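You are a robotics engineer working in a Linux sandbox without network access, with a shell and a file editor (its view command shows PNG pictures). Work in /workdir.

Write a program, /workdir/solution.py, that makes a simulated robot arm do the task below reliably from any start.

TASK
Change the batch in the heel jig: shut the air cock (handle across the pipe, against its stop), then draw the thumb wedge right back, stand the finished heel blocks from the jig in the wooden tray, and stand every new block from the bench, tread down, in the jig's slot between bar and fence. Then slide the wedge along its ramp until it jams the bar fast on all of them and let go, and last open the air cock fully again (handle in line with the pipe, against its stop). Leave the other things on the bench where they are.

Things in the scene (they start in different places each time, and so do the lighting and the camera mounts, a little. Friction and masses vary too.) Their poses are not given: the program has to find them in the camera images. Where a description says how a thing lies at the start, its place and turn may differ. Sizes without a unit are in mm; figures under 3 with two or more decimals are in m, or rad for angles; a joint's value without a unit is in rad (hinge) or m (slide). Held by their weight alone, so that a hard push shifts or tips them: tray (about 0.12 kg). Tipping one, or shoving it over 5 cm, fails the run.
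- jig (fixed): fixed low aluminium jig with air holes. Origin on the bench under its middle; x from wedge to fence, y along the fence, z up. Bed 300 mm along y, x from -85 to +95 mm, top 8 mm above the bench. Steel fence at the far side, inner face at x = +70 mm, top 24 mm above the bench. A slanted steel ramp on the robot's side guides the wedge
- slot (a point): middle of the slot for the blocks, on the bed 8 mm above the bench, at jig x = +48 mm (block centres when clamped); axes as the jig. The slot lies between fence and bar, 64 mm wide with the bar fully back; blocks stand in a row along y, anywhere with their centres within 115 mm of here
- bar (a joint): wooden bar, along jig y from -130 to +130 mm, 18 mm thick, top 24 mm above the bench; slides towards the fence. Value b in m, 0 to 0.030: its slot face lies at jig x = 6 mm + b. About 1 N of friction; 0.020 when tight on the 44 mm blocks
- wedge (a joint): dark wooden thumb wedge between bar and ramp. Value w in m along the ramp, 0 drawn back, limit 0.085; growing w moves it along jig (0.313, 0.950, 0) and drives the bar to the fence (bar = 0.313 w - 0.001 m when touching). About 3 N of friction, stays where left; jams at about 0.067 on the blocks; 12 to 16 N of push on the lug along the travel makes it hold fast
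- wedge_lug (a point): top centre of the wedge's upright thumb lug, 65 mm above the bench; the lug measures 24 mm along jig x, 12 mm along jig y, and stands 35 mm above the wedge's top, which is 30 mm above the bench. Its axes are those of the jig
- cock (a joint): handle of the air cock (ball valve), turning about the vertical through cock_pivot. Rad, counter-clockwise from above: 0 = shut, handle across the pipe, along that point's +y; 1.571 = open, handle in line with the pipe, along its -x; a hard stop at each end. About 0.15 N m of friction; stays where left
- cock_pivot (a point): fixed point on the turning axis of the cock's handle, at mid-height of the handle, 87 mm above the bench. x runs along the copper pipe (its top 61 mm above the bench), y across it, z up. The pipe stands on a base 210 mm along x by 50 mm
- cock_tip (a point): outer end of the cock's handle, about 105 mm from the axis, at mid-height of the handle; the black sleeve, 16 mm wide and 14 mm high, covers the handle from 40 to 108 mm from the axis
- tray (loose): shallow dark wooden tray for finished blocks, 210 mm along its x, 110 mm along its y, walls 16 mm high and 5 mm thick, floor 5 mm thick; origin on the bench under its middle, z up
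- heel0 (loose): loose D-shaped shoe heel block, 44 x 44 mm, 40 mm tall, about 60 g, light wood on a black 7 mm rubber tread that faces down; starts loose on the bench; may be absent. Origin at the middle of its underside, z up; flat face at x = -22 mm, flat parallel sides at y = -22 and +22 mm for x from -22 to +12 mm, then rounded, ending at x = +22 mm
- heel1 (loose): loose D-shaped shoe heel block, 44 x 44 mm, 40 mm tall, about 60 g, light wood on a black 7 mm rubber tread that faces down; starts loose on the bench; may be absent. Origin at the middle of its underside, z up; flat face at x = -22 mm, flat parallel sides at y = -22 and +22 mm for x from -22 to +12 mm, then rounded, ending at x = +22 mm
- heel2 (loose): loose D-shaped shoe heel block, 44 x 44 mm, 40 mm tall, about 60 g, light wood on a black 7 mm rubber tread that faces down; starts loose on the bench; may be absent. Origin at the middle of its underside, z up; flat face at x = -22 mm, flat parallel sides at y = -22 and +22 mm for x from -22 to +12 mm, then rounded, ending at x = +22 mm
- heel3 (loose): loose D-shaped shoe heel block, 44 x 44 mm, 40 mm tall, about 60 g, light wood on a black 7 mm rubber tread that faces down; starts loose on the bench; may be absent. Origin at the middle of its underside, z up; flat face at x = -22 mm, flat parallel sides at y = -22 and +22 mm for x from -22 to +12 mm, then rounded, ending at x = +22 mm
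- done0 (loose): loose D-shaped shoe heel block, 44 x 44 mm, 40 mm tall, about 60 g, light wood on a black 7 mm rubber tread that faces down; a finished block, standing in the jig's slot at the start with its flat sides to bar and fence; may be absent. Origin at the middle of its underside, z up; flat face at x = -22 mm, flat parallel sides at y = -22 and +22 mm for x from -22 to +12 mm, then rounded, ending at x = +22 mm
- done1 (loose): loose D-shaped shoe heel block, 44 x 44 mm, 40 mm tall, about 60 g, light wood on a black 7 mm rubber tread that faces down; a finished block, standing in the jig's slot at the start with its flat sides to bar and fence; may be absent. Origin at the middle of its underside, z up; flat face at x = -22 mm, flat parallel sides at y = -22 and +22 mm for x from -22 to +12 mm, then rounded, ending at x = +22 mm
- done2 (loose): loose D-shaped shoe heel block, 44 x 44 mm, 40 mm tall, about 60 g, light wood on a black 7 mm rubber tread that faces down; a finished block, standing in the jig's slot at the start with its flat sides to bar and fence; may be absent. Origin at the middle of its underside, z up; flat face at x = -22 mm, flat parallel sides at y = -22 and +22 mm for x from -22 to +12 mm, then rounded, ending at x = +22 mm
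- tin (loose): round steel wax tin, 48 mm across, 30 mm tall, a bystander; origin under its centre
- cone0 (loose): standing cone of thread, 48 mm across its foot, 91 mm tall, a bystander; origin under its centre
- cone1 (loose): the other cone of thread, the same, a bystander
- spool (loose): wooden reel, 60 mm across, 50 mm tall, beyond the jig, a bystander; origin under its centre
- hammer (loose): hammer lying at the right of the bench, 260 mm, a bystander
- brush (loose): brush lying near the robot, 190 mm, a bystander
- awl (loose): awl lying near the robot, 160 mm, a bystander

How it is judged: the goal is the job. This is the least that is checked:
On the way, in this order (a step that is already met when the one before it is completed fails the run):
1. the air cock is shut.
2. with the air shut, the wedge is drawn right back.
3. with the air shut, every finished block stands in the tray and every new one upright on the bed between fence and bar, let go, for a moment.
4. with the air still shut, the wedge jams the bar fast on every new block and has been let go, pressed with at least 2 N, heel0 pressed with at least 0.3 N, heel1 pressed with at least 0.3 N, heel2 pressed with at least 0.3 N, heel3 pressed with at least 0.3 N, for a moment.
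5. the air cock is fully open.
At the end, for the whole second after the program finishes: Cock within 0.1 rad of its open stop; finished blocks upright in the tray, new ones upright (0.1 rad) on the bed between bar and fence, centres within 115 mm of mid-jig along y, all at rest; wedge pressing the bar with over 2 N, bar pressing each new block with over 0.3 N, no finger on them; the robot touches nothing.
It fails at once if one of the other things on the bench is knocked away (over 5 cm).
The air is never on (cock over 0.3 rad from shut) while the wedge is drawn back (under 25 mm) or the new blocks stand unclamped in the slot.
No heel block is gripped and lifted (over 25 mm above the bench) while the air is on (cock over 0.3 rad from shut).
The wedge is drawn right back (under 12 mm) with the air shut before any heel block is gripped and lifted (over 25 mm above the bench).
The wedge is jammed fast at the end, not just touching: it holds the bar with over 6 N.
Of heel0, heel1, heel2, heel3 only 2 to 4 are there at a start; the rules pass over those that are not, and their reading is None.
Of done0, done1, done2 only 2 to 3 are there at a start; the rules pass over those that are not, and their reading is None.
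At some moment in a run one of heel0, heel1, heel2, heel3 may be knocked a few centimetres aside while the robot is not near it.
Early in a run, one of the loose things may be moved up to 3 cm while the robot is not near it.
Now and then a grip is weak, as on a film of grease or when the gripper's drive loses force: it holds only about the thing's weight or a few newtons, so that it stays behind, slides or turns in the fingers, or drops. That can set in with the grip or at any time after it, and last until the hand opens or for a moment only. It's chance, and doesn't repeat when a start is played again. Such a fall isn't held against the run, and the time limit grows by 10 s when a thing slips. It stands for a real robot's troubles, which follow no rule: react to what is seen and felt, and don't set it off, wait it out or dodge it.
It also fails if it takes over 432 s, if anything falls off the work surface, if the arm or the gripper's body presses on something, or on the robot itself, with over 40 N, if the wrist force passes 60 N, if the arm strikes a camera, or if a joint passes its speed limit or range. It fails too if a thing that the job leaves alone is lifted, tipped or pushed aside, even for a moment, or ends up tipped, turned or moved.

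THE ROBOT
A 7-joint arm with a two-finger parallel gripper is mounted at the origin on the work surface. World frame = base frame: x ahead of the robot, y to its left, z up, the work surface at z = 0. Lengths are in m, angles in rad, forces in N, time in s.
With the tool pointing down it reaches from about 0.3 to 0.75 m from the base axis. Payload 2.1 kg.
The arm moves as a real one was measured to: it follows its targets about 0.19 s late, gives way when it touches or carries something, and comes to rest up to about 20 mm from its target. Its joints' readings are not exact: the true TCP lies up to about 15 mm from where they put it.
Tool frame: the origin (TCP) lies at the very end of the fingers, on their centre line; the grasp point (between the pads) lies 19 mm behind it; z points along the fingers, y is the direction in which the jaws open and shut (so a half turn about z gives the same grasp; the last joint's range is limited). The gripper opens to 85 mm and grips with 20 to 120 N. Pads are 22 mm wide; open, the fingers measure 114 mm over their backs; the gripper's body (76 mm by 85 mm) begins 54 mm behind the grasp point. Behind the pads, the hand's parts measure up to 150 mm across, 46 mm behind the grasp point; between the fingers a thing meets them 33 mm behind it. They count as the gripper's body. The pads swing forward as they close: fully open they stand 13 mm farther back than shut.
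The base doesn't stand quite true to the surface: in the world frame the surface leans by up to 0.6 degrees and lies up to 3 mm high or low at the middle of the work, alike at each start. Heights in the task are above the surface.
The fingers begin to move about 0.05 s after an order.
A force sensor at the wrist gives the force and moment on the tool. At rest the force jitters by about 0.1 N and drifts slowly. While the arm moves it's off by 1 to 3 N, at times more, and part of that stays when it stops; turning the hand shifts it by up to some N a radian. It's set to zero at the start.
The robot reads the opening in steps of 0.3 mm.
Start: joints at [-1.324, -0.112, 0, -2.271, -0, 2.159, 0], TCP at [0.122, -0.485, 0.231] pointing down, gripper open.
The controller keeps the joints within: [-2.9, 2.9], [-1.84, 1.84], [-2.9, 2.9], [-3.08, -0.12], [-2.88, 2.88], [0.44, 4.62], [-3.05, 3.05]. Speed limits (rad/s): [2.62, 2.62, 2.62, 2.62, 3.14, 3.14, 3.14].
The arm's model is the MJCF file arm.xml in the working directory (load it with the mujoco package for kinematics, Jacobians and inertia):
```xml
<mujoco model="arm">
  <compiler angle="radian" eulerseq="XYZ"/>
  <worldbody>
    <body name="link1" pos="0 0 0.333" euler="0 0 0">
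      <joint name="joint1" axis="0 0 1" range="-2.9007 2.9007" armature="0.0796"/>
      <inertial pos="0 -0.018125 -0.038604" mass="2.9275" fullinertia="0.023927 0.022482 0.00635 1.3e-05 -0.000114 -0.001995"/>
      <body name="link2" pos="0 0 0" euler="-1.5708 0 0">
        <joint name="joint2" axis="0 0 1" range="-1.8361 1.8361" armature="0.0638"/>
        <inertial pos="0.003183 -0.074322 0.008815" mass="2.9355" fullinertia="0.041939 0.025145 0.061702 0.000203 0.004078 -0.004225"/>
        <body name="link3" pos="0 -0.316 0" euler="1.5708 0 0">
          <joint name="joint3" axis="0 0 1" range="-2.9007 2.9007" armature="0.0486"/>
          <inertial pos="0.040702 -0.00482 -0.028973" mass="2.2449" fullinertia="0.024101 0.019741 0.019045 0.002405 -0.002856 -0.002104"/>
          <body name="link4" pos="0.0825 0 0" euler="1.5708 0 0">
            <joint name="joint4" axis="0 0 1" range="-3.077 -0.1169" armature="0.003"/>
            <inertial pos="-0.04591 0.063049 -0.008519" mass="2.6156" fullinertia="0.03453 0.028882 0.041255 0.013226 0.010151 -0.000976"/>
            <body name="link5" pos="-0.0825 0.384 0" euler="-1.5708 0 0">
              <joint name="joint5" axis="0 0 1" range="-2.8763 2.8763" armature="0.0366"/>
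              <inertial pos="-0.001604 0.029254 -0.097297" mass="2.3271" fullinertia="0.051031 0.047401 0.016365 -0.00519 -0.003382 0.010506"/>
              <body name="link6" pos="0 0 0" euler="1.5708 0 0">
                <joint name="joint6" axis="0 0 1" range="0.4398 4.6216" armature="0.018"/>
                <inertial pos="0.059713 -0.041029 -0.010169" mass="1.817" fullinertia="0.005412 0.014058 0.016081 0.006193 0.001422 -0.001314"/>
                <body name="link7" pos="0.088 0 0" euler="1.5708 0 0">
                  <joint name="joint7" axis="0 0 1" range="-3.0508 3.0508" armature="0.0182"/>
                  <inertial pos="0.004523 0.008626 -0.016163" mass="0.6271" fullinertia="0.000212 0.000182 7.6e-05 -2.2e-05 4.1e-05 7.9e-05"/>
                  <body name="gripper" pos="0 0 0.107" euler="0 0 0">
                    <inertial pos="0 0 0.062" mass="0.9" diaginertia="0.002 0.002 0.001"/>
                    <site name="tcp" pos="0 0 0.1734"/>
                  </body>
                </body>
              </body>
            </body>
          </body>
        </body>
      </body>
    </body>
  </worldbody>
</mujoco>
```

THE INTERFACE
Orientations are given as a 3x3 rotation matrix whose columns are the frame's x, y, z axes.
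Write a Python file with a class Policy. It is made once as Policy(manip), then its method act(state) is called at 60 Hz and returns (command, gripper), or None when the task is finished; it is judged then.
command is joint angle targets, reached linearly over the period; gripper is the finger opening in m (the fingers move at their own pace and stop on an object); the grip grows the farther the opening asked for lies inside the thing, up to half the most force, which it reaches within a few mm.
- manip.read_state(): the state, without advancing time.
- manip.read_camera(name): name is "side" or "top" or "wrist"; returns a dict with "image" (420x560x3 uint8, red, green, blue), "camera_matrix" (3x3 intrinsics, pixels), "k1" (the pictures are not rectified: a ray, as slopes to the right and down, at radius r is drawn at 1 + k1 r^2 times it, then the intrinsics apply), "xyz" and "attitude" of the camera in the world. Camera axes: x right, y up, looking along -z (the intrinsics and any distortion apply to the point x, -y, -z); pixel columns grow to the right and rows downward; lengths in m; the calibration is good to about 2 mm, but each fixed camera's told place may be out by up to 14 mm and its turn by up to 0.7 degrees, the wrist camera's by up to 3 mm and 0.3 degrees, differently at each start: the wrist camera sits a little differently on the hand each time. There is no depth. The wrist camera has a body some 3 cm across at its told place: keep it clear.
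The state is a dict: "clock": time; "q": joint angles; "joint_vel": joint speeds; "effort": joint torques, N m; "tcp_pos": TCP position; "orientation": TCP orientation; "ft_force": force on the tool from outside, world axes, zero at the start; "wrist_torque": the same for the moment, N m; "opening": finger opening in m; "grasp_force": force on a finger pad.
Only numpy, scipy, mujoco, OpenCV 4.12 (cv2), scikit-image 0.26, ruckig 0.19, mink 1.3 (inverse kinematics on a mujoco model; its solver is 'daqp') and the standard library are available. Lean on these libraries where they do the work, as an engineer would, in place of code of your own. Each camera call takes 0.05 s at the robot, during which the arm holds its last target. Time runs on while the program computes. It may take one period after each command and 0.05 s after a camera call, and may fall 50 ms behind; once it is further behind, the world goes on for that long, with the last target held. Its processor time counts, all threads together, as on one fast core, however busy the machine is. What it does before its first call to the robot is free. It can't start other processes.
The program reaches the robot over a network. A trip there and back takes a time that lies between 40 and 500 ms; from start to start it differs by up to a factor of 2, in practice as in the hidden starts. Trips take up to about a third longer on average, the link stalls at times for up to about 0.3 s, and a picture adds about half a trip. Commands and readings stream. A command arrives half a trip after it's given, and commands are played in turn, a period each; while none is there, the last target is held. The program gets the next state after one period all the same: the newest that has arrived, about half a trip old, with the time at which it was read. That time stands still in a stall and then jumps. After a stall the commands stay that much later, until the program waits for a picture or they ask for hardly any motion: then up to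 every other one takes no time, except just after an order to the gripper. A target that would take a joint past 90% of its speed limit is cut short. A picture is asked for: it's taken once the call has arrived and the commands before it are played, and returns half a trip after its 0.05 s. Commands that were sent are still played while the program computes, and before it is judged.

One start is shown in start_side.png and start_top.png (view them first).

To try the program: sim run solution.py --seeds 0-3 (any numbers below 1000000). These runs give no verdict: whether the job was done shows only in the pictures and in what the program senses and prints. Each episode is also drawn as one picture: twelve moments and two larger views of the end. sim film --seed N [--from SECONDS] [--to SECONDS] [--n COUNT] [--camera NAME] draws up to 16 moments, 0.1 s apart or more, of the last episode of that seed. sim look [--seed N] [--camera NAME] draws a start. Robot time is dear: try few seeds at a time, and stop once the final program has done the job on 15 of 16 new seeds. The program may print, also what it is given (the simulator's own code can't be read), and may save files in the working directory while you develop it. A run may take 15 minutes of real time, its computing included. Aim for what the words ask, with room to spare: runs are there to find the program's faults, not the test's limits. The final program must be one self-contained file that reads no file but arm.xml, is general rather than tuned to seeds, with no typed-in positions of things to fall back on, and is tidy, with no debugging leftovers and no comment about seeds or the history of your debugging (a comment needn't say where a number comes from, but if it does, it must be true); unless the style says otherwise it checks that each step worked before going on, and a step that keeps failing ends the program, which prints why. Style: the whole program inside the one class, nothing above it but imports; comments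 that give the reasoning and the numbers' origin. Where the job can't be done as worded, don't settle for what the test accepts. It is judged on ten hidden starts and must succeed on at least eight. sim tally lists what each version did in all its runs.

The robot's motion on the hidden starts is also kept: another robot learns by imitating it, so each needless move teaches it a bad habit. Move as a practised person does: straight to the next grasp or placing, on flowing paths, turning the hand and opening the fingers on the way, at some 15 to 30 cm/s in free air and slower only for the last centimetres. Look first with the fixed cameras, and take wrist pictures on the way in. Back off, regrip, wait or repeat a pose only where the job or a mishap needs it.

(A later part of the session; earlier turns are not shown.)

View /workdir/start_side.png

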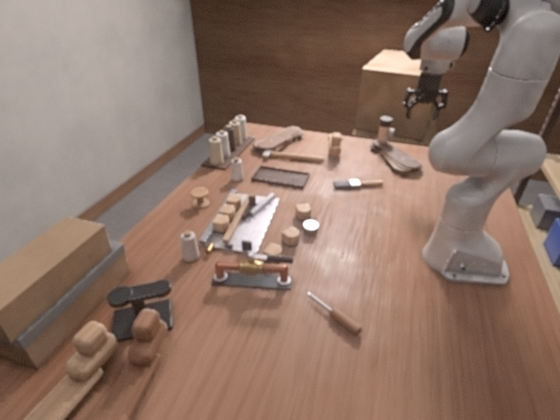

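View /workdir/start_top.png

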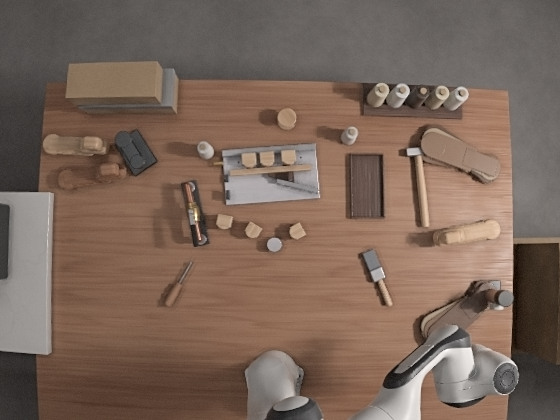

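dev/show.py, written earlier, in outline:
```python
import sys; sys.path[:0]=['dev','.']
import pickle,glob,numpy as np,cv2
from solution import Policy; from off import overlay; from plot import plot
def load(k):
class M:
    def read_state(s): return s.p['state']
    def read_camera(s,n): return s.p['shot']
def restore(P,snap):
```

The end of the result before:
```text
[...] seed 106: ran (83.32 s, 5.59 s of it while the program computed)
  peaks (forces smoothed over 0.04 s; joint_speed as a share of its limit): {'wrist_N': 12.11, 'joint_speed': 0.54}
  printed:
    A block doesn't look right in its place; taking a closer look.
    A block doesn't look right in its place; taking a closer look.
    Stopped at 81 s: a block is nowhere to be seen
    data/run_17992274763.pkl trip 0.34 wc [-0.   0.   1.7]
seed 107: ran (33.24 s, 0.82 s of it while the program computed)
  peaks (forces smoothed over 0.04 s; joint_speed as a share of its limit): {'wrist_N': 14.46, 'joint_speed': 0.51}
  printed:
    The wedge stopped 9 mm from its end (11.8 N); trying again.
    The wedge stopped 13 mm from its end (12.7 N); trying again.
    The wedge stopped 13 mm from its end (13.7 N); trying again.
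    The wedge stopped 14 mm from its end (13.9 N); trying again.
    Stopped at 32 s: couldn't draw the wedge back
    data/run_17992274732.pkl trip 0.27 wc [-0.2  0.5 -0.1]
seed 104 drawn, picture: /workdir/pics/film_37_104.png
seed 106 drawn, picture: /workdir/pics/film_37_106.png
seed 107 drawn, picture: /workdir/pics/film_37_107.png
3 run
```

```bash
cd /workdir && python dev/show.py 274732 p 3 4 5 6; cp m0.png m2.png; python dev/show.py 274732 ef | cut -c1-120;  python dev/show.py 274737 p 3 4 16 17; cp m0.png m1.png; python dev/show.py 274737 ef | awk '$2<=4' | cut -c1-120; python dev/show.py 274763 p 14 15 16 17 18 19; python dev/show.py 274763 ef | awk '$2>=14' | cut -c1-120 | head -70
```

View /workdir/m2.png

View /workdir/m1.png

View /workdir/m0.png

```text
1.23 1 fit 0 2 0.57 [122.6, -484.6, 228.8] -1.324 -1.0 []
1.23 1 fit 0 2 0.56 [122.6, -484.6, 228.8] -1.324 -1.0 []
1.23 1 fit 0 2 0.43 [121.6, -488.0, 228.7] -1.324 -1.0 []
5.56 2 fit 1 6 0.68 [482.3, 430.4, -0.7] 0.383 1.0 [1.5104]
7.49 2 GRIP 0.016 True 0.0151 59.8 ([-0.1, 0.3, 0.4], [-0.0, -0.001, 0.002]) [-0.1, 1.9, -4.1]
9.38 2 PRESS 6 8.6 ([-2.3, -4.6, 1.8], [0.002, -0.003, -0.007]) [7.2, 5.4, -1.0]
12.86 3 fit 2 6 0.6 [648.9, -10.5, 3.4] 0.092 1.0 [0.0182, 0.0605]
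12.86 3 fit 2 6 0.6 [648.8, -10.2, 3.6] 0.091 1.0 [0.0182, 0.0601]
14.63 3 GRIP 0.024 True 0.0226 59.0 ([-4.9, 0.7, 0.3], [-0.001, 0.004, -0.011]) [2.7, 1.3, 3.0]
16.38 3 PRESS 8 11.8 ([-3.2, 10.4, -0.3], [-0.0, 0.008, -0.008]) [0.2, -12.2, -0.4]
16.75 3 WEDGE [11.8445, 0.0094]
18.24 4 fit 2 6 0.57 [648.6, -12.0, 3.3] 0.091 1.0 [0.0181, 0.0137]
18.24 4 fit 2 6 0.56 [648.6, -12.4, 3.3] 0.091 1.0 [0.0181, 0.0142]
20.18 4 GRIP 0.024 True 0.0226 60.1 ([-6.0, 1.3, -0.2], [-0.002, 0.008, -0.011]) [3.8, 0.0, -3.1]
21.38 4 PRESS 8 12.7 ([-3.1, 13.8, -0.4], [0.0, 0.008, -0.011]) [1.1, -13.4, -2.0]
21.77 4 WEDGE [12.7482, 0.0127]
23.29 5 fit 2 6 0.57 [648.6, -13.4, 3.4] 0.091 1.0 [0.0181, 0.014]
23.29 5 fit 2 6 0.56 [648.6, -13.4, 3.4] 0.09 1.0 [0.0181, 0.0151]
25.1 5 GRIP 0.024 True 0.0226 60.0 ([-6.2, 1.2, 0.2], [-0.002, 0.008, -0.012]) [4.2, -0.5, -3.0]
26.28 5 PRESS 8 13.7 ([-3.2, 14.5, -0.0], [0.001, 0.008, -0.011]) [0.7, -14.2, -1.5]
26.71 5 WEDGE [13.6764, 0.0134]
28.2 6 fit 2 6 0.56 [648.6, -13.4, 3.4] 0.09 1.0 [0.0181, 0.0151]
28.2 6 fit 2 6 0.57 [648.6, -13.2, 3.4] 0.09 1.0 [0.0181, 0.0152]
30.01 6 GRIP 0.024 True 0.0226 59.1 ([-6.4, 1.3, 0.1], [-0.002, 0.008, -0.013]) [2.2, -0.2, 2.7]
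31.22 6 PRESS 8 13.9 ([-3.1, 14.6, -0.2], [0.001, 0.008, -0.011]) [0.3, -14.4, -1.0]
31.7 6 WEDGE [13.9438, 0.0135]
1.16 1 fit 0 2 0.54 [121.5, -486.2, 230.2] -1.324 -1.0 []
1.16 1 fit 0 2 0.4 [125.0, -488.4, 224.6] -1.324 -1.0 []
1.16 1 fit 0 2 0.54 [121.4, -486.3, 230.2] -1.324 -1.0 []
3.25 2 fit 1 6 0.64 [486.6, -371.8, -2.7] -0.137 1.0 [1.4576]
5.17 2 GRIP 0.016 True 0.0151 59.2 ([-0.6, 0.5, 0.4], [0.0, 0.001, -0.0]) [1.6, -3.2, -5.4]
6.91 2 PRESS 6 9.1 ([-2.4, 0.2, 1.3], [0.002, 0.002, 0.002]) [9.0, -1.3, -0.4]
9.24 3 fit 2 6 0.5 [596.5, -64.8, 2.7] -0.131 1.0 [0.0183, 0.0775]
9.24 3 fit 2 6 0.49 [596.5, -64.6, 2.9] -0.131 1.0 [0.0182, 0.0775]
11.5 3 GRIP 0.024 False 0.0121 11.3 ([-3.9, 1.2, 20.4], [-0.001, 0.002, -0.004]) [8.2, -1.6, -16.2]
11.57 3 WEDGE [0.0, 0.0769]
13.01 4 fit 2 6 0.48 [596.3, -63.4, 2.4] -0.131 1.0 [0.0183, 0.0772]
13.01 4 fit 2 6 0.48 [596.4, -62.9, 2.4] -0.131 1.0 [0.0182, 0.0767]
13.01 4 fit 2 6 0.67 [599.2, -41.1, 2.4] -0.132 1.0 [0.0184, 0.0537]
13.01 4 fit 2 6 0.7 [599.2, -40.8, 2.5] -0.132 1.0 [0.0185, 0.0532]
14.83 4 GRIP 0.024 True 0.0226 58.7 ([-1.2, -0.8, 0.6], [-0.002, 0.001, -0.002]) [4.3, 0.7, -1.3]
16.44 4 PRESS 8 7.4 ([-2.1, -1.5, 0.1], [-0.003, 0.001, -0.001]) [-2.2, -7.1, 0.1]
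16.84 4 WEDGE [7.3614, -0.0023]
16.84 4 plan 0.27 5.9 [0.635, -0.12, 0.03, -1.702, 0.0, 0.0] 0.064 True [0.4, 0.425, 0.028, -1.559, 0.0, 0.0]
50.55 14 fit 0 2 0.72 [472.9, 17.6, 23.4] 2.366 1.0 []
50.55 14 fit 0 2 0.51 [473.1, 17.5, 23.0] 0.793 1.0 []
50.55 14 fit 0 2 0.36 [473.6, 16.9, 23.0] -0.786 1.0 []
50.55 14 fit 0 2 0.72 [473.0, 17.6, 23.4] 2.363 1.0 []
50.55 14 fit 0 2 0.51 [473.1, 17.4, 22.9] 0.802 1.0 []
50.55 14 fit 0 2 0.4 [472.6, 17.4, 23.6] -2.338 1.0 []
50.55 14 fit 0 2 0.48 [479.0, 11.5, 23.4] -0.783 1.0 []
50.55 14 fit 0 2 0.72 [473.0, 17.6, 23.3] 2.367 1.0 []
50.55 14 fit 0 2 0.5 [473.1, 17.4, 22.9] 0.796 1.0 []
50.55 14 fit 0 2 0.46 [472.8, 17.3, 23.3] -2.343 1.0 []
50.55 14 fit 0 2 0.39 [474.1, 16.3, 23.1] -0.8 1.0 []
50.55 14 plan 0.42 12.7 [0.473, 0.018, 0.023, -0.775, 0.0, 0.0] 0.064 True [0.701, 0.012, 0.032, -1.583, 0.0, 0.0]
52.41 14 GRIP 0.044 True 0.0428 63.0 ([0.5, -0.7, 2.4], [-0.0, -0.004, 0.002]) [-1.0, -0.2, -0.2]
54.58 15 fit 2 6 0.76 [662.3, -16.8, 3.6] -0.011 1.0 [-0.001, 0.0]
54.58 15 fit 0 2 0.78 [701.6, 69.5, 32.4] 1.568 1.0 []
54.58 15 fit 0 2 0.6 [701.9, 69.3, 31.5] 3.137 1.0 []
54.58 15 fit 0 2 0.7 [701.9, 69.4, 31.9] -0.024 1.0 []
54.58 15 fit 0 2 0.53 [701.7, 68.0, 31.7] -1.597 1.0 []
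56.11 15 PRESS 2.5 4.1 ([-0.6, -0.9, 2.0], [0.0, -0.003, -0.002]) [1.0, 0.3, -4.1]
56.49 15 plan 0.8 12.7 [0.507, -0.082, 0.024, -2.38, 0.0, 0.0] 0.064 True [0.7, -0.046, 0.032, -1.582, 0.0, 0.0]
58.65 16 fit 0 2 0.75 [506.0, -79.5, 22.9] -2.371 1.0 []
58.65 16 fit 0 2 0.54 [506.1, -79.5, 23.1] -0.799 1.0 []
58.65 16 fit 0 2 0.75 [506.0, -79.5, 22.9] -2.368 1.0 []
58.65 16 fit 0 2 0.55 [506.1, -79.5, 23.2] -0.801 1.0 []
58.65 16 fit 0 2 0.75 [506.0, -79.5, 22.9] -2.371 1.0 []
58.65 16 fit 0 2 0.54 [506.1, -79.5, 23.1] -0.798 1.0 []
58.65 16 fit 0 2 0.49 [505.9, -79.2, 23.3] 2.336 1.0 []
58.65 16 plan 0.4 12.7 [0.506, -0.079, 0.023, -2.371, 0.0, 0.0] 0.064 True [0.7, -0.046, 0.032, -1.582, 0.0, 0.0]
60.55 16 GRIP 0.044 True 0.0428 63.0 ([-0.6, -0.2, 1.8], [-0.0, -0.0, 0.0]) [-0.0, 0.2, -0.9]
62.55 17 fit 2 6 0.69 [661.6, -17.2, 3.3] -0.013 1.0 [-0.0007, -0.0002]
62.55 17 fit 0 2 0.83 [699.1, 9.1, 32.3] 1.557 1.0 []
62.55 17 fit 0 2 0.53 [698.9, 8.9, 31.3] -0.015 1.0 []
62.55 17 fit 0 2 0.56 [699.5, 9.0, 31.6] 3.129 1.0 []
62.55 17 fit 0 2 0.41 [699.2, 7.4, 31.8] -1.574 1.0 []
62.55 17 fit 0 2 0.78 [700.9, 69.1, 31.5] 1.594 1.0 []
62.55 17 fit 0 2 0.66 [701.3, 68.6, 31.4] 0.003 1.0 []
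62.55 17 fit 0 2 0.5 [699.6, 68.9, 31.5] -3.12 1.0 []
62.55 17 fit 0 2 0.36 [701.1, 65.2, 31.9] -1.585 1.0 []
64.23 17 PRESS 2.5 4.0 ([-0.5, -0.6, 1.2], [0.002, -0.002, -0.002]) [0.7, -1.7, -4.0]
64.68 17 plan 1.93 11.1 [0.543, -0.256, 0.027, -2.64, -0.3, 0.0] 0.064 True [0.698, -0.106, 0.035, -1.584, -0.3, 0.0]
66.98 18 fit 0 2 0.71 [588.6, -238.5, 22.9] -2.538 1.0 []
66.98 18 fit 0 2 0.22 [592.6, -236.1, 22.1] -1.011 1.0 []
66.98 18 fit 0 2 0.44 [588.4, -238.2, 22.7] 2.136 1.0 []
66.98 18 fit 0 2 0.3 [592.3, -235.8, 22.2] 0.613 1.0 []
66.98 18 fit 0 2 0.26 [589.3, -235.9, 22.2] 2.677 1.0 []
66.98 18 fit 0 2 0.21 [592.8, -237.1, 21.8] -0.488 1.0 []
66.98 18 fit 0 2 0.74 [588.5, -238.6, 22.6] -2.539 1.0 []
66.98 18 fit 0 2 0.53 [588.4, -238.6, 22.3] -0.97 1.0 []
66.98 18 fit 0 2 0.42 [588.5, -238.4, 22.8] 2.169 1.0 []
66.98 18 fit 0 2 0.42 [588.7, -238.3, 22.7] 0.614 1.0 []
66.98 18 plan 0.53 12.7 [0.589, -0.239, 0.023, -2.539, 0.0, 0.0] 0.064 True [0.698, -0.103, 0.032, -1.584, -0.0, 0.0]
69.09 18 GRIP 0.044 True 0.0428 62.9 ([0.1, -0.6, 2.0], [0.002, -0.003, 0.003]) [-0.7, 0.8, -0.2]
71.04 19 fit 2 6 0.63 [661.2, -15.1, 2.9] -0.014 1.0 [-0.0006, -0.0031]
71.04 19 fit 0 2 0.76 [698.5, 8.9, 32.0] 1.561 1.0 []
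71.04 19 fit 0 2 0.45 [698.5, 7.6, 31.6] -3.118 1.0 []
71.04 19 fit 0 2 0.61 [699.0, 8.4, 31.9] -0.039 1.0 []
71.04 19 fit 0 2 0.34 [698.5, 6.1, 31.9] -1.606 1.0 []
71.04 19 fit 0 2 0.86 [698.1, -47.1, 32.1] -1.578 1.0 []
71.04 19 fit 0 2 0.63 [698.1, -46.9, 31.6] 3.13 1.0 []
71.04 19 fit 0 2 0.44 [698.1, -43.0, 31.7] 1.568 1.0 []
71.04 19 fit 0 2 0.83 [698.0, -47.1, 32.0] -1.586 1.0 []
71.04 19 fit 0 2 0.62 [698.0, -47.1, 31.6] -0.049 1.0 []
71.04 19 fit 0 2 0.34 [697.5, -45.4, 31.2] 3.016 1.0 []
71.04 19 fit 0 2 0.44 [697.8, -42.7, 31.2] 1.63 1.0 []
71.04 19 fit 0 2 0.37 [699.2, -46.8, 31.9] -1.023 1.0 []
71.04 19 fit 0 2 0.44 [697.4, -46.3, 31.4] -2.675 1.0 []
71.04 19 fit 0 2 0.86 [698.1, -47.1, 32.1] -1.578 1.0 []
72.81 19 PRESS 2.5 2.9 ([-0.9, -1.0, -0.9], [0.004, -0.004, -0.004]) [0.6, -0.1, -2.9]
74.89 20 fit 2 6 0.78 [662.2, -18.1, 4.0] -0.013 1.0 [-0.0004, -0.0005]
74.89 20 fit 0 2 0.75 [700.2, 8.0, 31.7] 1.569 1.0 []
```

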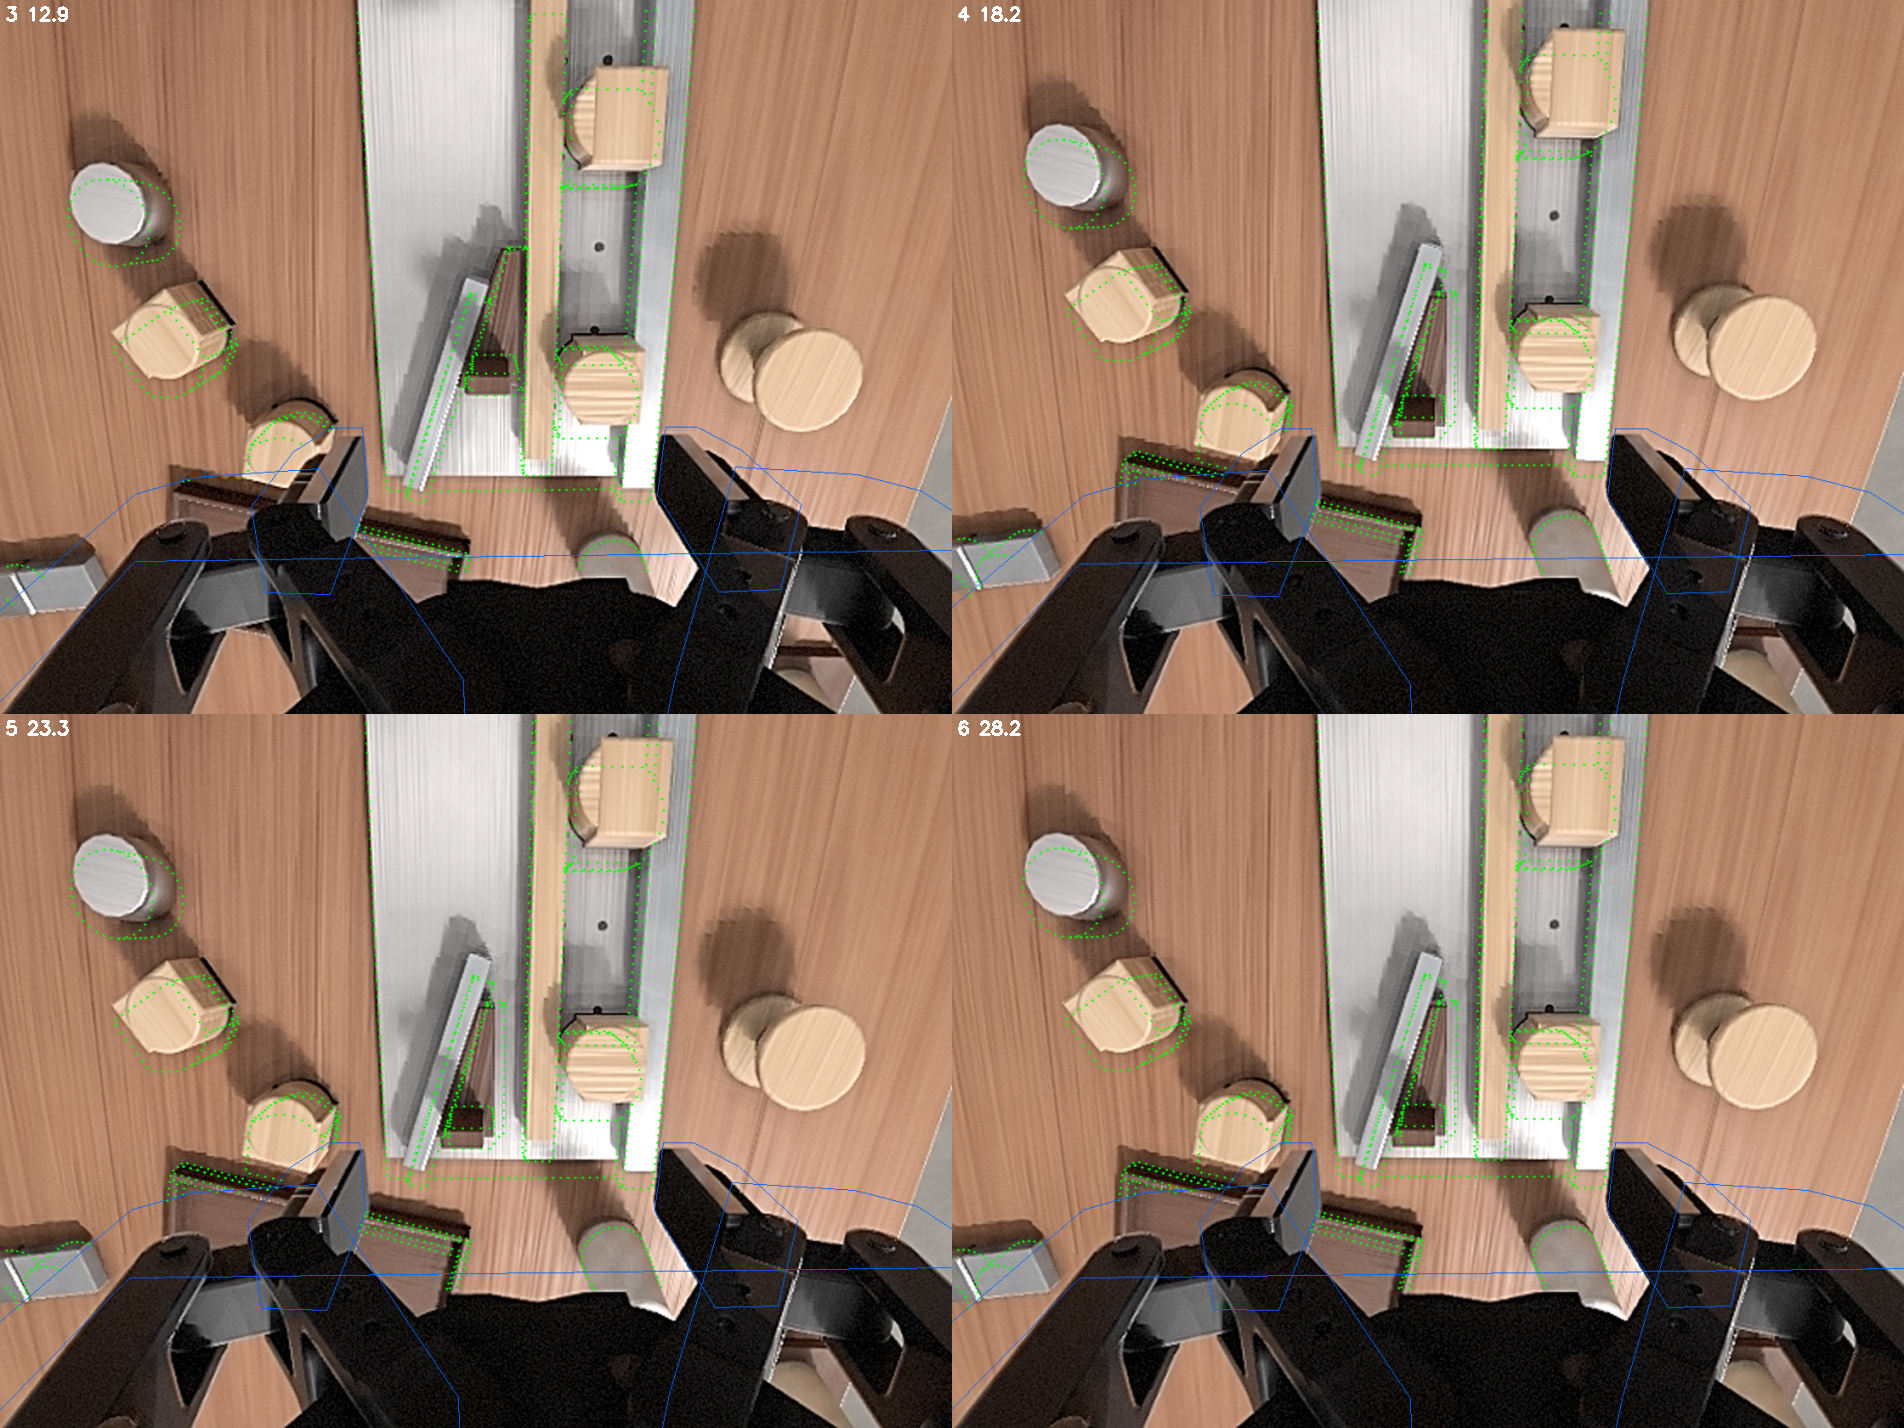

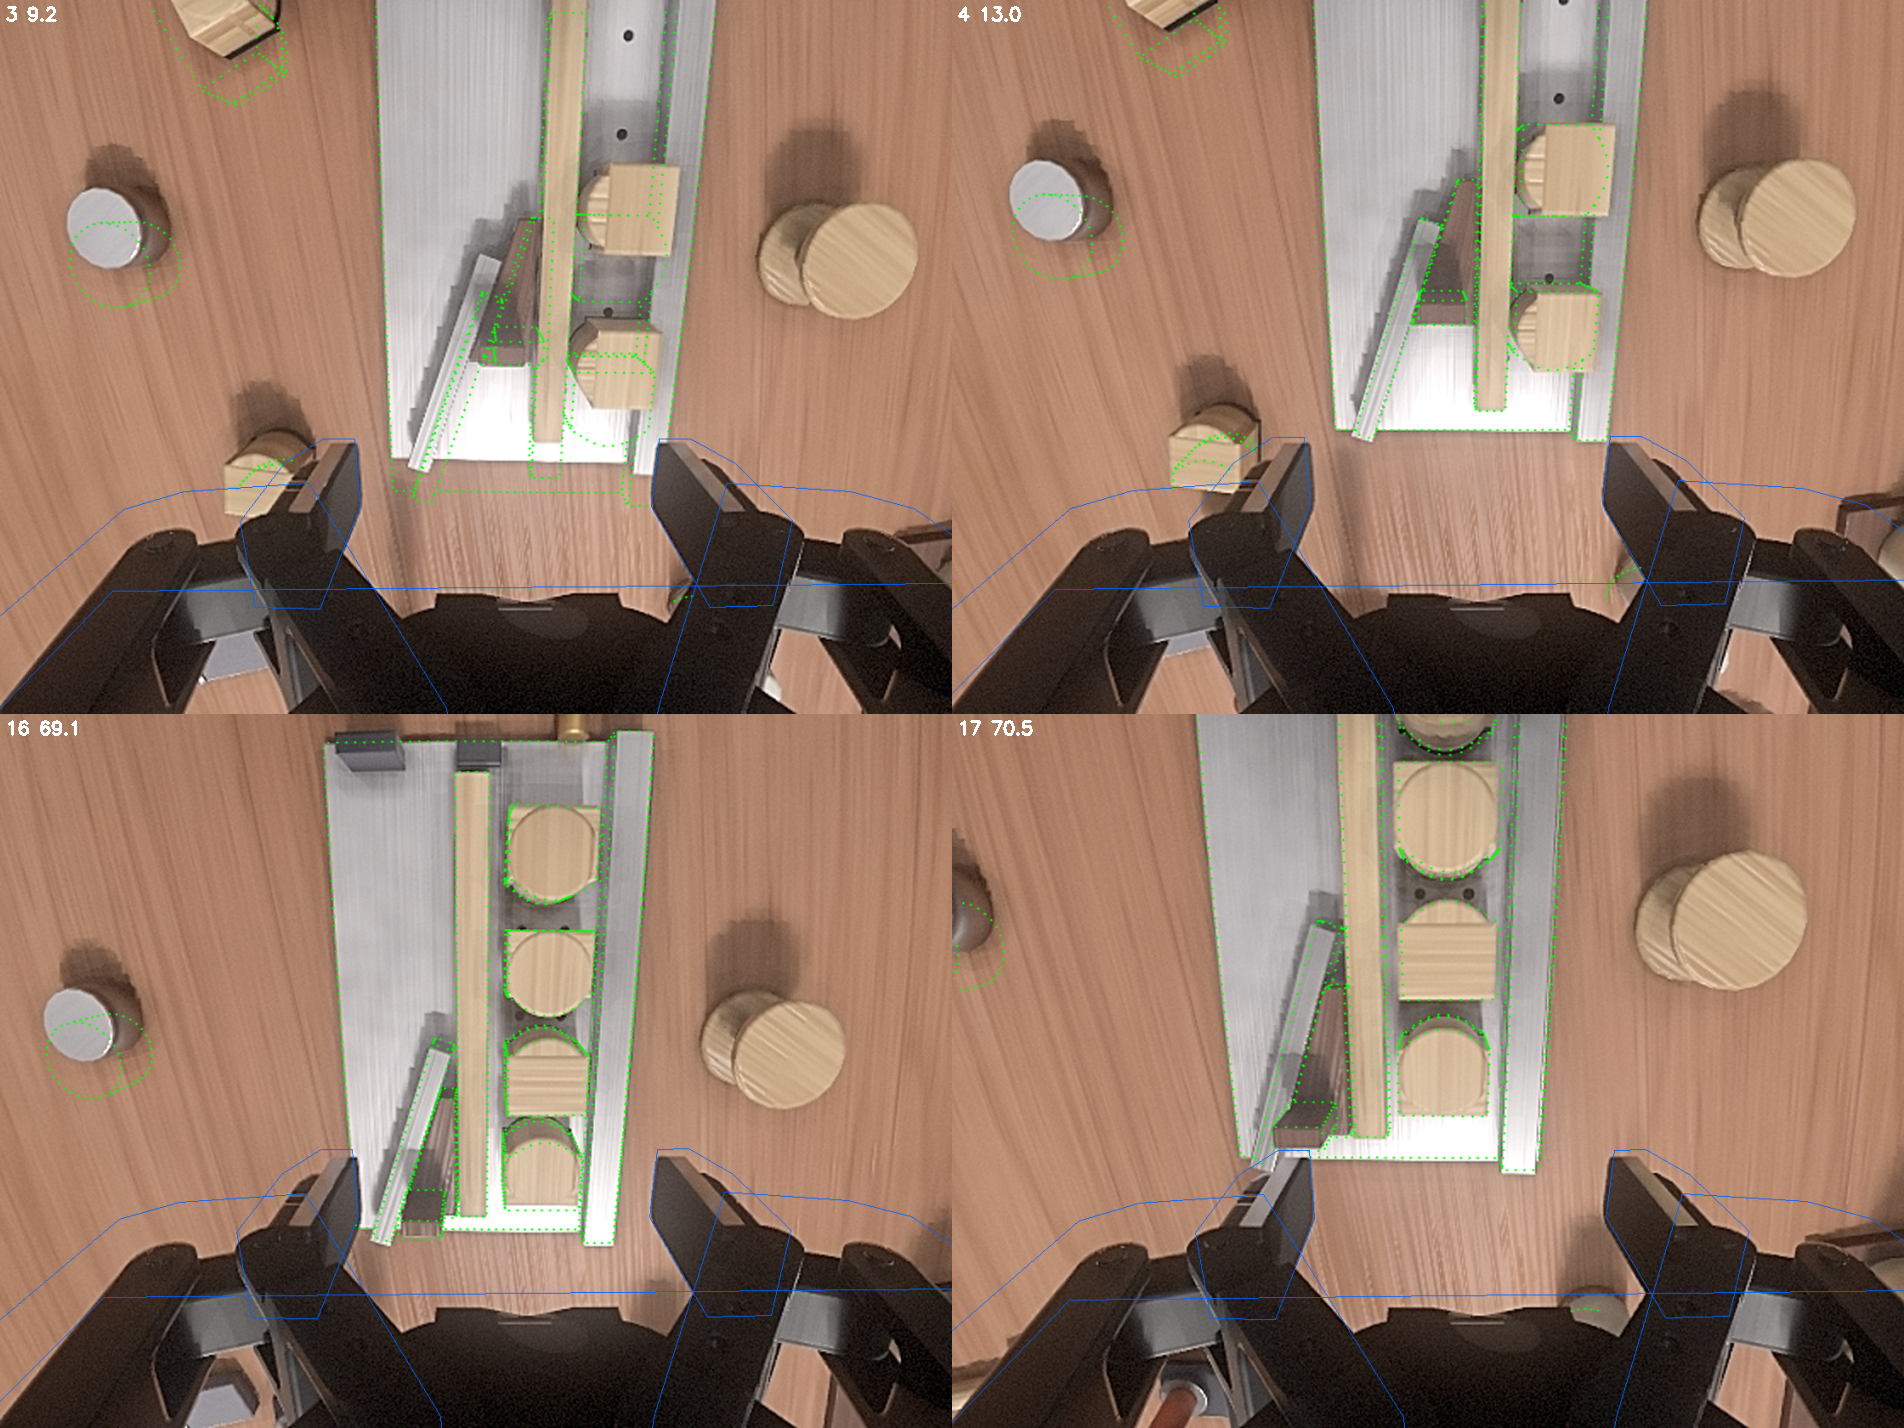

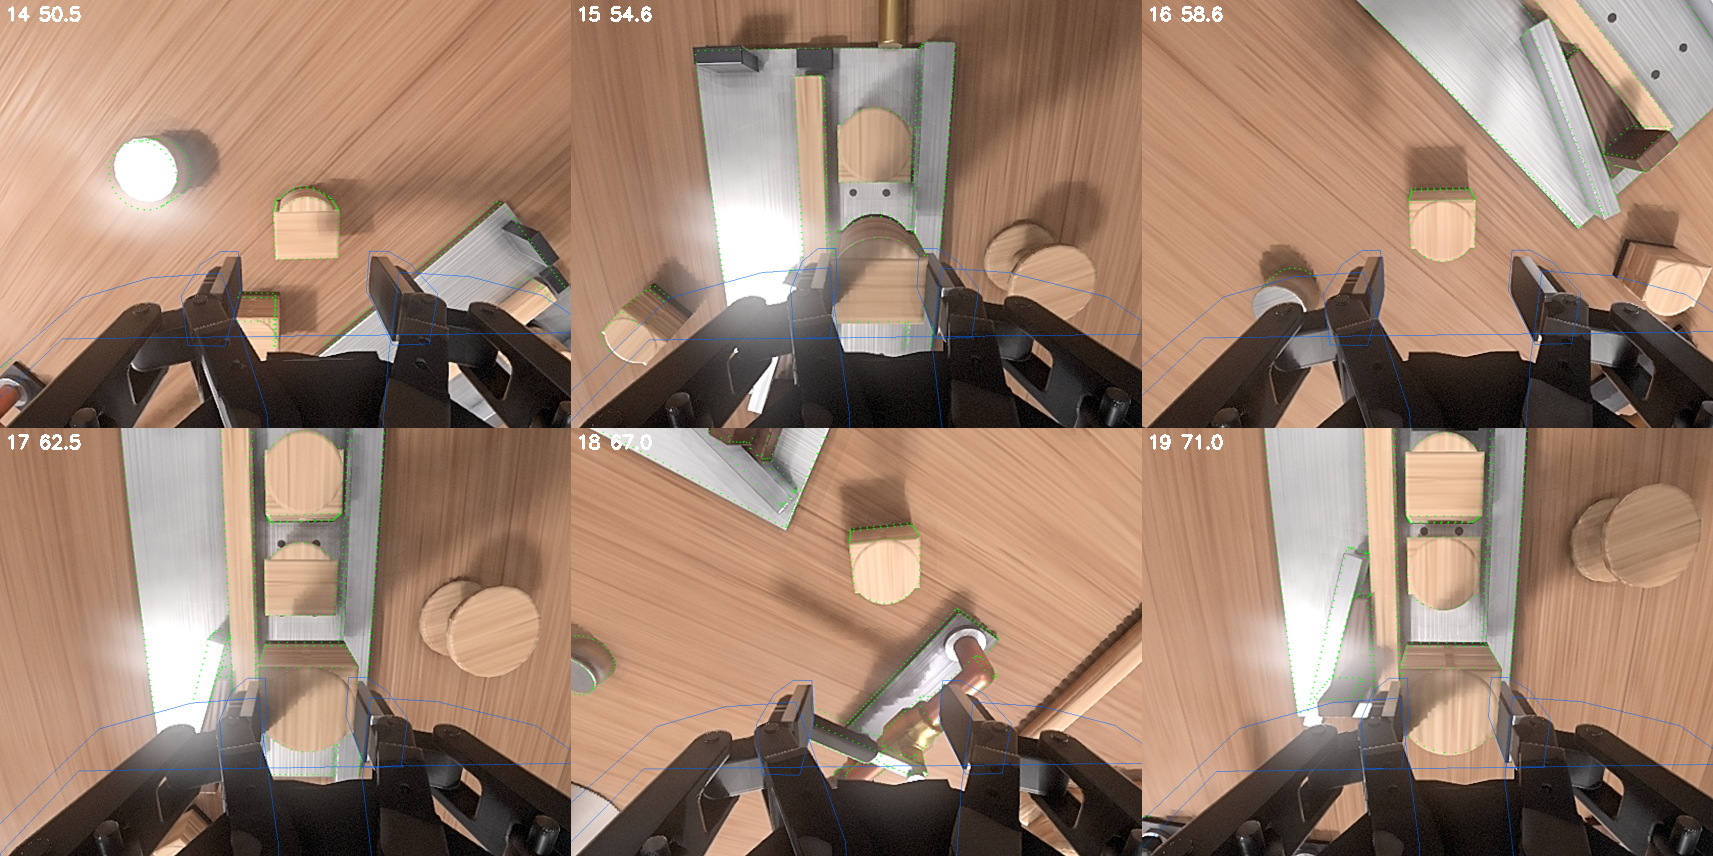

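```bash
cd /workdir && python dev/show.py 274763 p 20 21 22 23; python dev/show.py 274763 ef | awk '$2>=20' | cut -c1-120 | head -70;  python dev/show.py 274737 ef | awk '$2==16' | cut -c1-120; cat > /tmp/q.py <<'E'
import sys; sys.path[:0]=['dev','.']
from show import *
P=Policy(M()); out=[]
for r,i in (('274763',20),('274763',21),('274737',16)):
    log,pics,ev,by=load(r); v=setup(P,pics[i],'before',by); P.locate_jig(v); print(r,'by',by)
    for b in P.blocks:
        if not b.finished: print(P.apply(np.linalg.inv(P.jig.pose),b.pose[:3,3]).round(3),[round(float(s),2) for s,_ in P.rank_block(v,b,.015,P.standing(4,P.heading(b.pose)))],P.in_view(v,b))
    out.append(np.hstack([pics[i]['shot']['image'][...,::-1],cv2.cvtColor(np.uint8(np.clip(v.yellow/by,0,1)*(1-v.grey)*255),cv2.COLOR_GRAY2BGR),cv2.cvtColor(np.uint8(np.clip(v.warmth,0,1)*255),cv2.COLOR_GRAY2BGR)]))
cv2.imwrite('m1.png',np.vstack(out))
E
python /tmp/q.py
```

View /workdir/m1.png

```text
74.89 20 fit 2 6 0.78 [662.2, -18.1, 4.0] -0.013 1.0 [-0.0004, -0.0005]
74.89 20 fit 0 2 0.75 [700.2, 8.0, 31.7] 1.569 1.0 []
74.89 20 fit 0 2 0.56 [699.7, 7.8, 32.0] -3.123 1.0 []
74.89 20 fit 0 2 0.62 [699.7, 7.9, 32.0] 0.026 1.0 []
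74.89 20 fit 0 2 0.38 [699.9, 3.0, 32.1] -1.519 1.0 []
74.89 20 fit 0 2 0.82 [700.0, -47.9, 32.3] -1.581 1.0 []
74.89 20 fit 0 2 0.58 [699.1, -47.7, 32.6] 3.135 1.0 []
74.89 20 fit 0 2 0.64 [700.8, -47.8, 32.6] 0.014 1.0 []
74.89 20 fit 0 2 0.51 [700.6, -47.0, 33.1] 1.604 1.0 []
74.89 20 fit 0 2 0.6 [700.7, 68.1, 31.7] 1.609 1.0 []
74.89 20 fit 0 2 0.57 [700.7, 67.8, 31.5] -3.102 1.0 []
74.89 20 fit 0 2 0.51 [703.1, 68.1, 31.0] 0.057 1.0 []
74.89 20 fit 0 2 0.46 [700.6, 66.4, 31.6] -1.508 1.0 []
74.89 20 fit 0 2 0.61 [700.6, 68.0, 31.6] 1.62 1.0 []
74.89 20 fit 0 2 0.58 [700.7, 67.8, 31.5] -3.105 1.0 []
74.89 20 fit 0 2 0.56 [703.6, 68.0, 31.2] 0.023 1.0 []
74.89 20 fit 0 2 0.45 [700.2, 66.5, 31.4] -1.715 1.0 []
74.89 20 fit 0 2 0.43 [699.9, 68.0, 31.6] -0.77 1.0 []
74.89 20 fit 0 2 0.42 [700.2, 66.6, 31.7] -2.506 1.0 []
74.89 20 fit 0 2 0.63 [703.0, 67.9, 31.2] 1.618 1.0 []
74.89 20 fit 0 2 0.57 [700.6, 67.9, 31.5] -3.101 1.0 []
74.89 20 fit 0 2 0.61 [700.9, 67.9, 31.3] 0.075 1.0 []
74.89 20 fit 0 2 0.52 [701.0, 66.9, 31.8] -1.492 1.0 []
76.52 21 fit 0 2 0.36 [701.4, -95.6, 38.4] -0.291 0.051 []
76.52 21 fit 0 2 0.34 [700.3, -95.2, 34.8] 2.784 0.015 []
76.52 21 fit 0 2 0.52 [696.5, -95.4, 36.6] -3.132 -0.018 []
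69.13 16 fit 2 6 0.81 [600.1, -39.5, 2.5] -0.132 1.0 [-0.0004, -0.0027]
69.13 16 fit 0 2 0.86 [641.0, -17.0, 30.3] -1.706 1.0 []
69.13 16 fit 0 2 0.71 [642.0, -17.1, 30.5] -0.134 1.0 []
69.13 16 fit 0 2 0.68 [640.1, -16.9, 31.0] 3.008 1.0 []
69.13 16 fit 0 2 0.6 [640.0, -17.3, 30.4] 1.337 1.0 []
69.13 16 fit 0 2 0.72 [634.2, -72.6, 31.3] 1.454 1.0 []
69.13 16 fit 0 2 0.53 [634.8, -73.5, 30.6] -0.082 1.0 []
69.13 16 fit 0 2 0.5 [632.1, -73.1, 30.8] 3.028 1.0 []
69.13 16 fit 0 2 0.59 [634.3, -74.3, 30.8] -1.637 1.0 []
69.13 16 fit 0 2 0.72 [648.3, 41.3, 29.9] -1.751 1.0 []
69.13 16 fit 0 2 0.6 [648.8, 41.9, 29.8] -0.157 1.0 []
69.13 16 fit 0 2 0.59 [648.1, 41.9, 30.2] 3.021 1.0 []
69.13 16 fit 0 2 0.6 [648.4, 42.4, 29.8] 1.432 1.0 []
274763 by 0.051008463
[ 0.038 -0.089  0.028] [0.22, 0.21, 0.21, 0.2] True
[0.037 0.024 0.029] [0.6, 0.54, 0.54, 0.54] True
[ 0.038 -0.032  0.029] [0.42, 0.38, 0.38, 0.38] True
[0.038 0.086 0.029] [0.65, 0.61, 0.6, 0.59] True
274763 by 0.051008463
[ 0.038 -0.089  0.028] [0.2, 0.18, 0.17, 0.17] True
[0.038 0.026 0.028] [0.59, 0.56, 0.53, 0.53] True
[ 0.038 -0.03   0.027] [0.39, 0.37, 0.35, 0.32] True
[0.04  0.086 0.028] [0.01, 0.01, 0.01, 0.01] False
274737 by 0.13257273
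[0.037 0.025 0.03 ] [0.75, 0.71, 0.71, 0.67] True
[ 0.038 -0.031  0.029] [0.62, 0.61, 0.59, 0.59] True
[0.037 0.085 0.03 ] [0.71, 0.69, 0.67, 0.65] True
[ 0.038 -0.089  0.028] [0.12, 0.1, 0.1, 0.07] True
```

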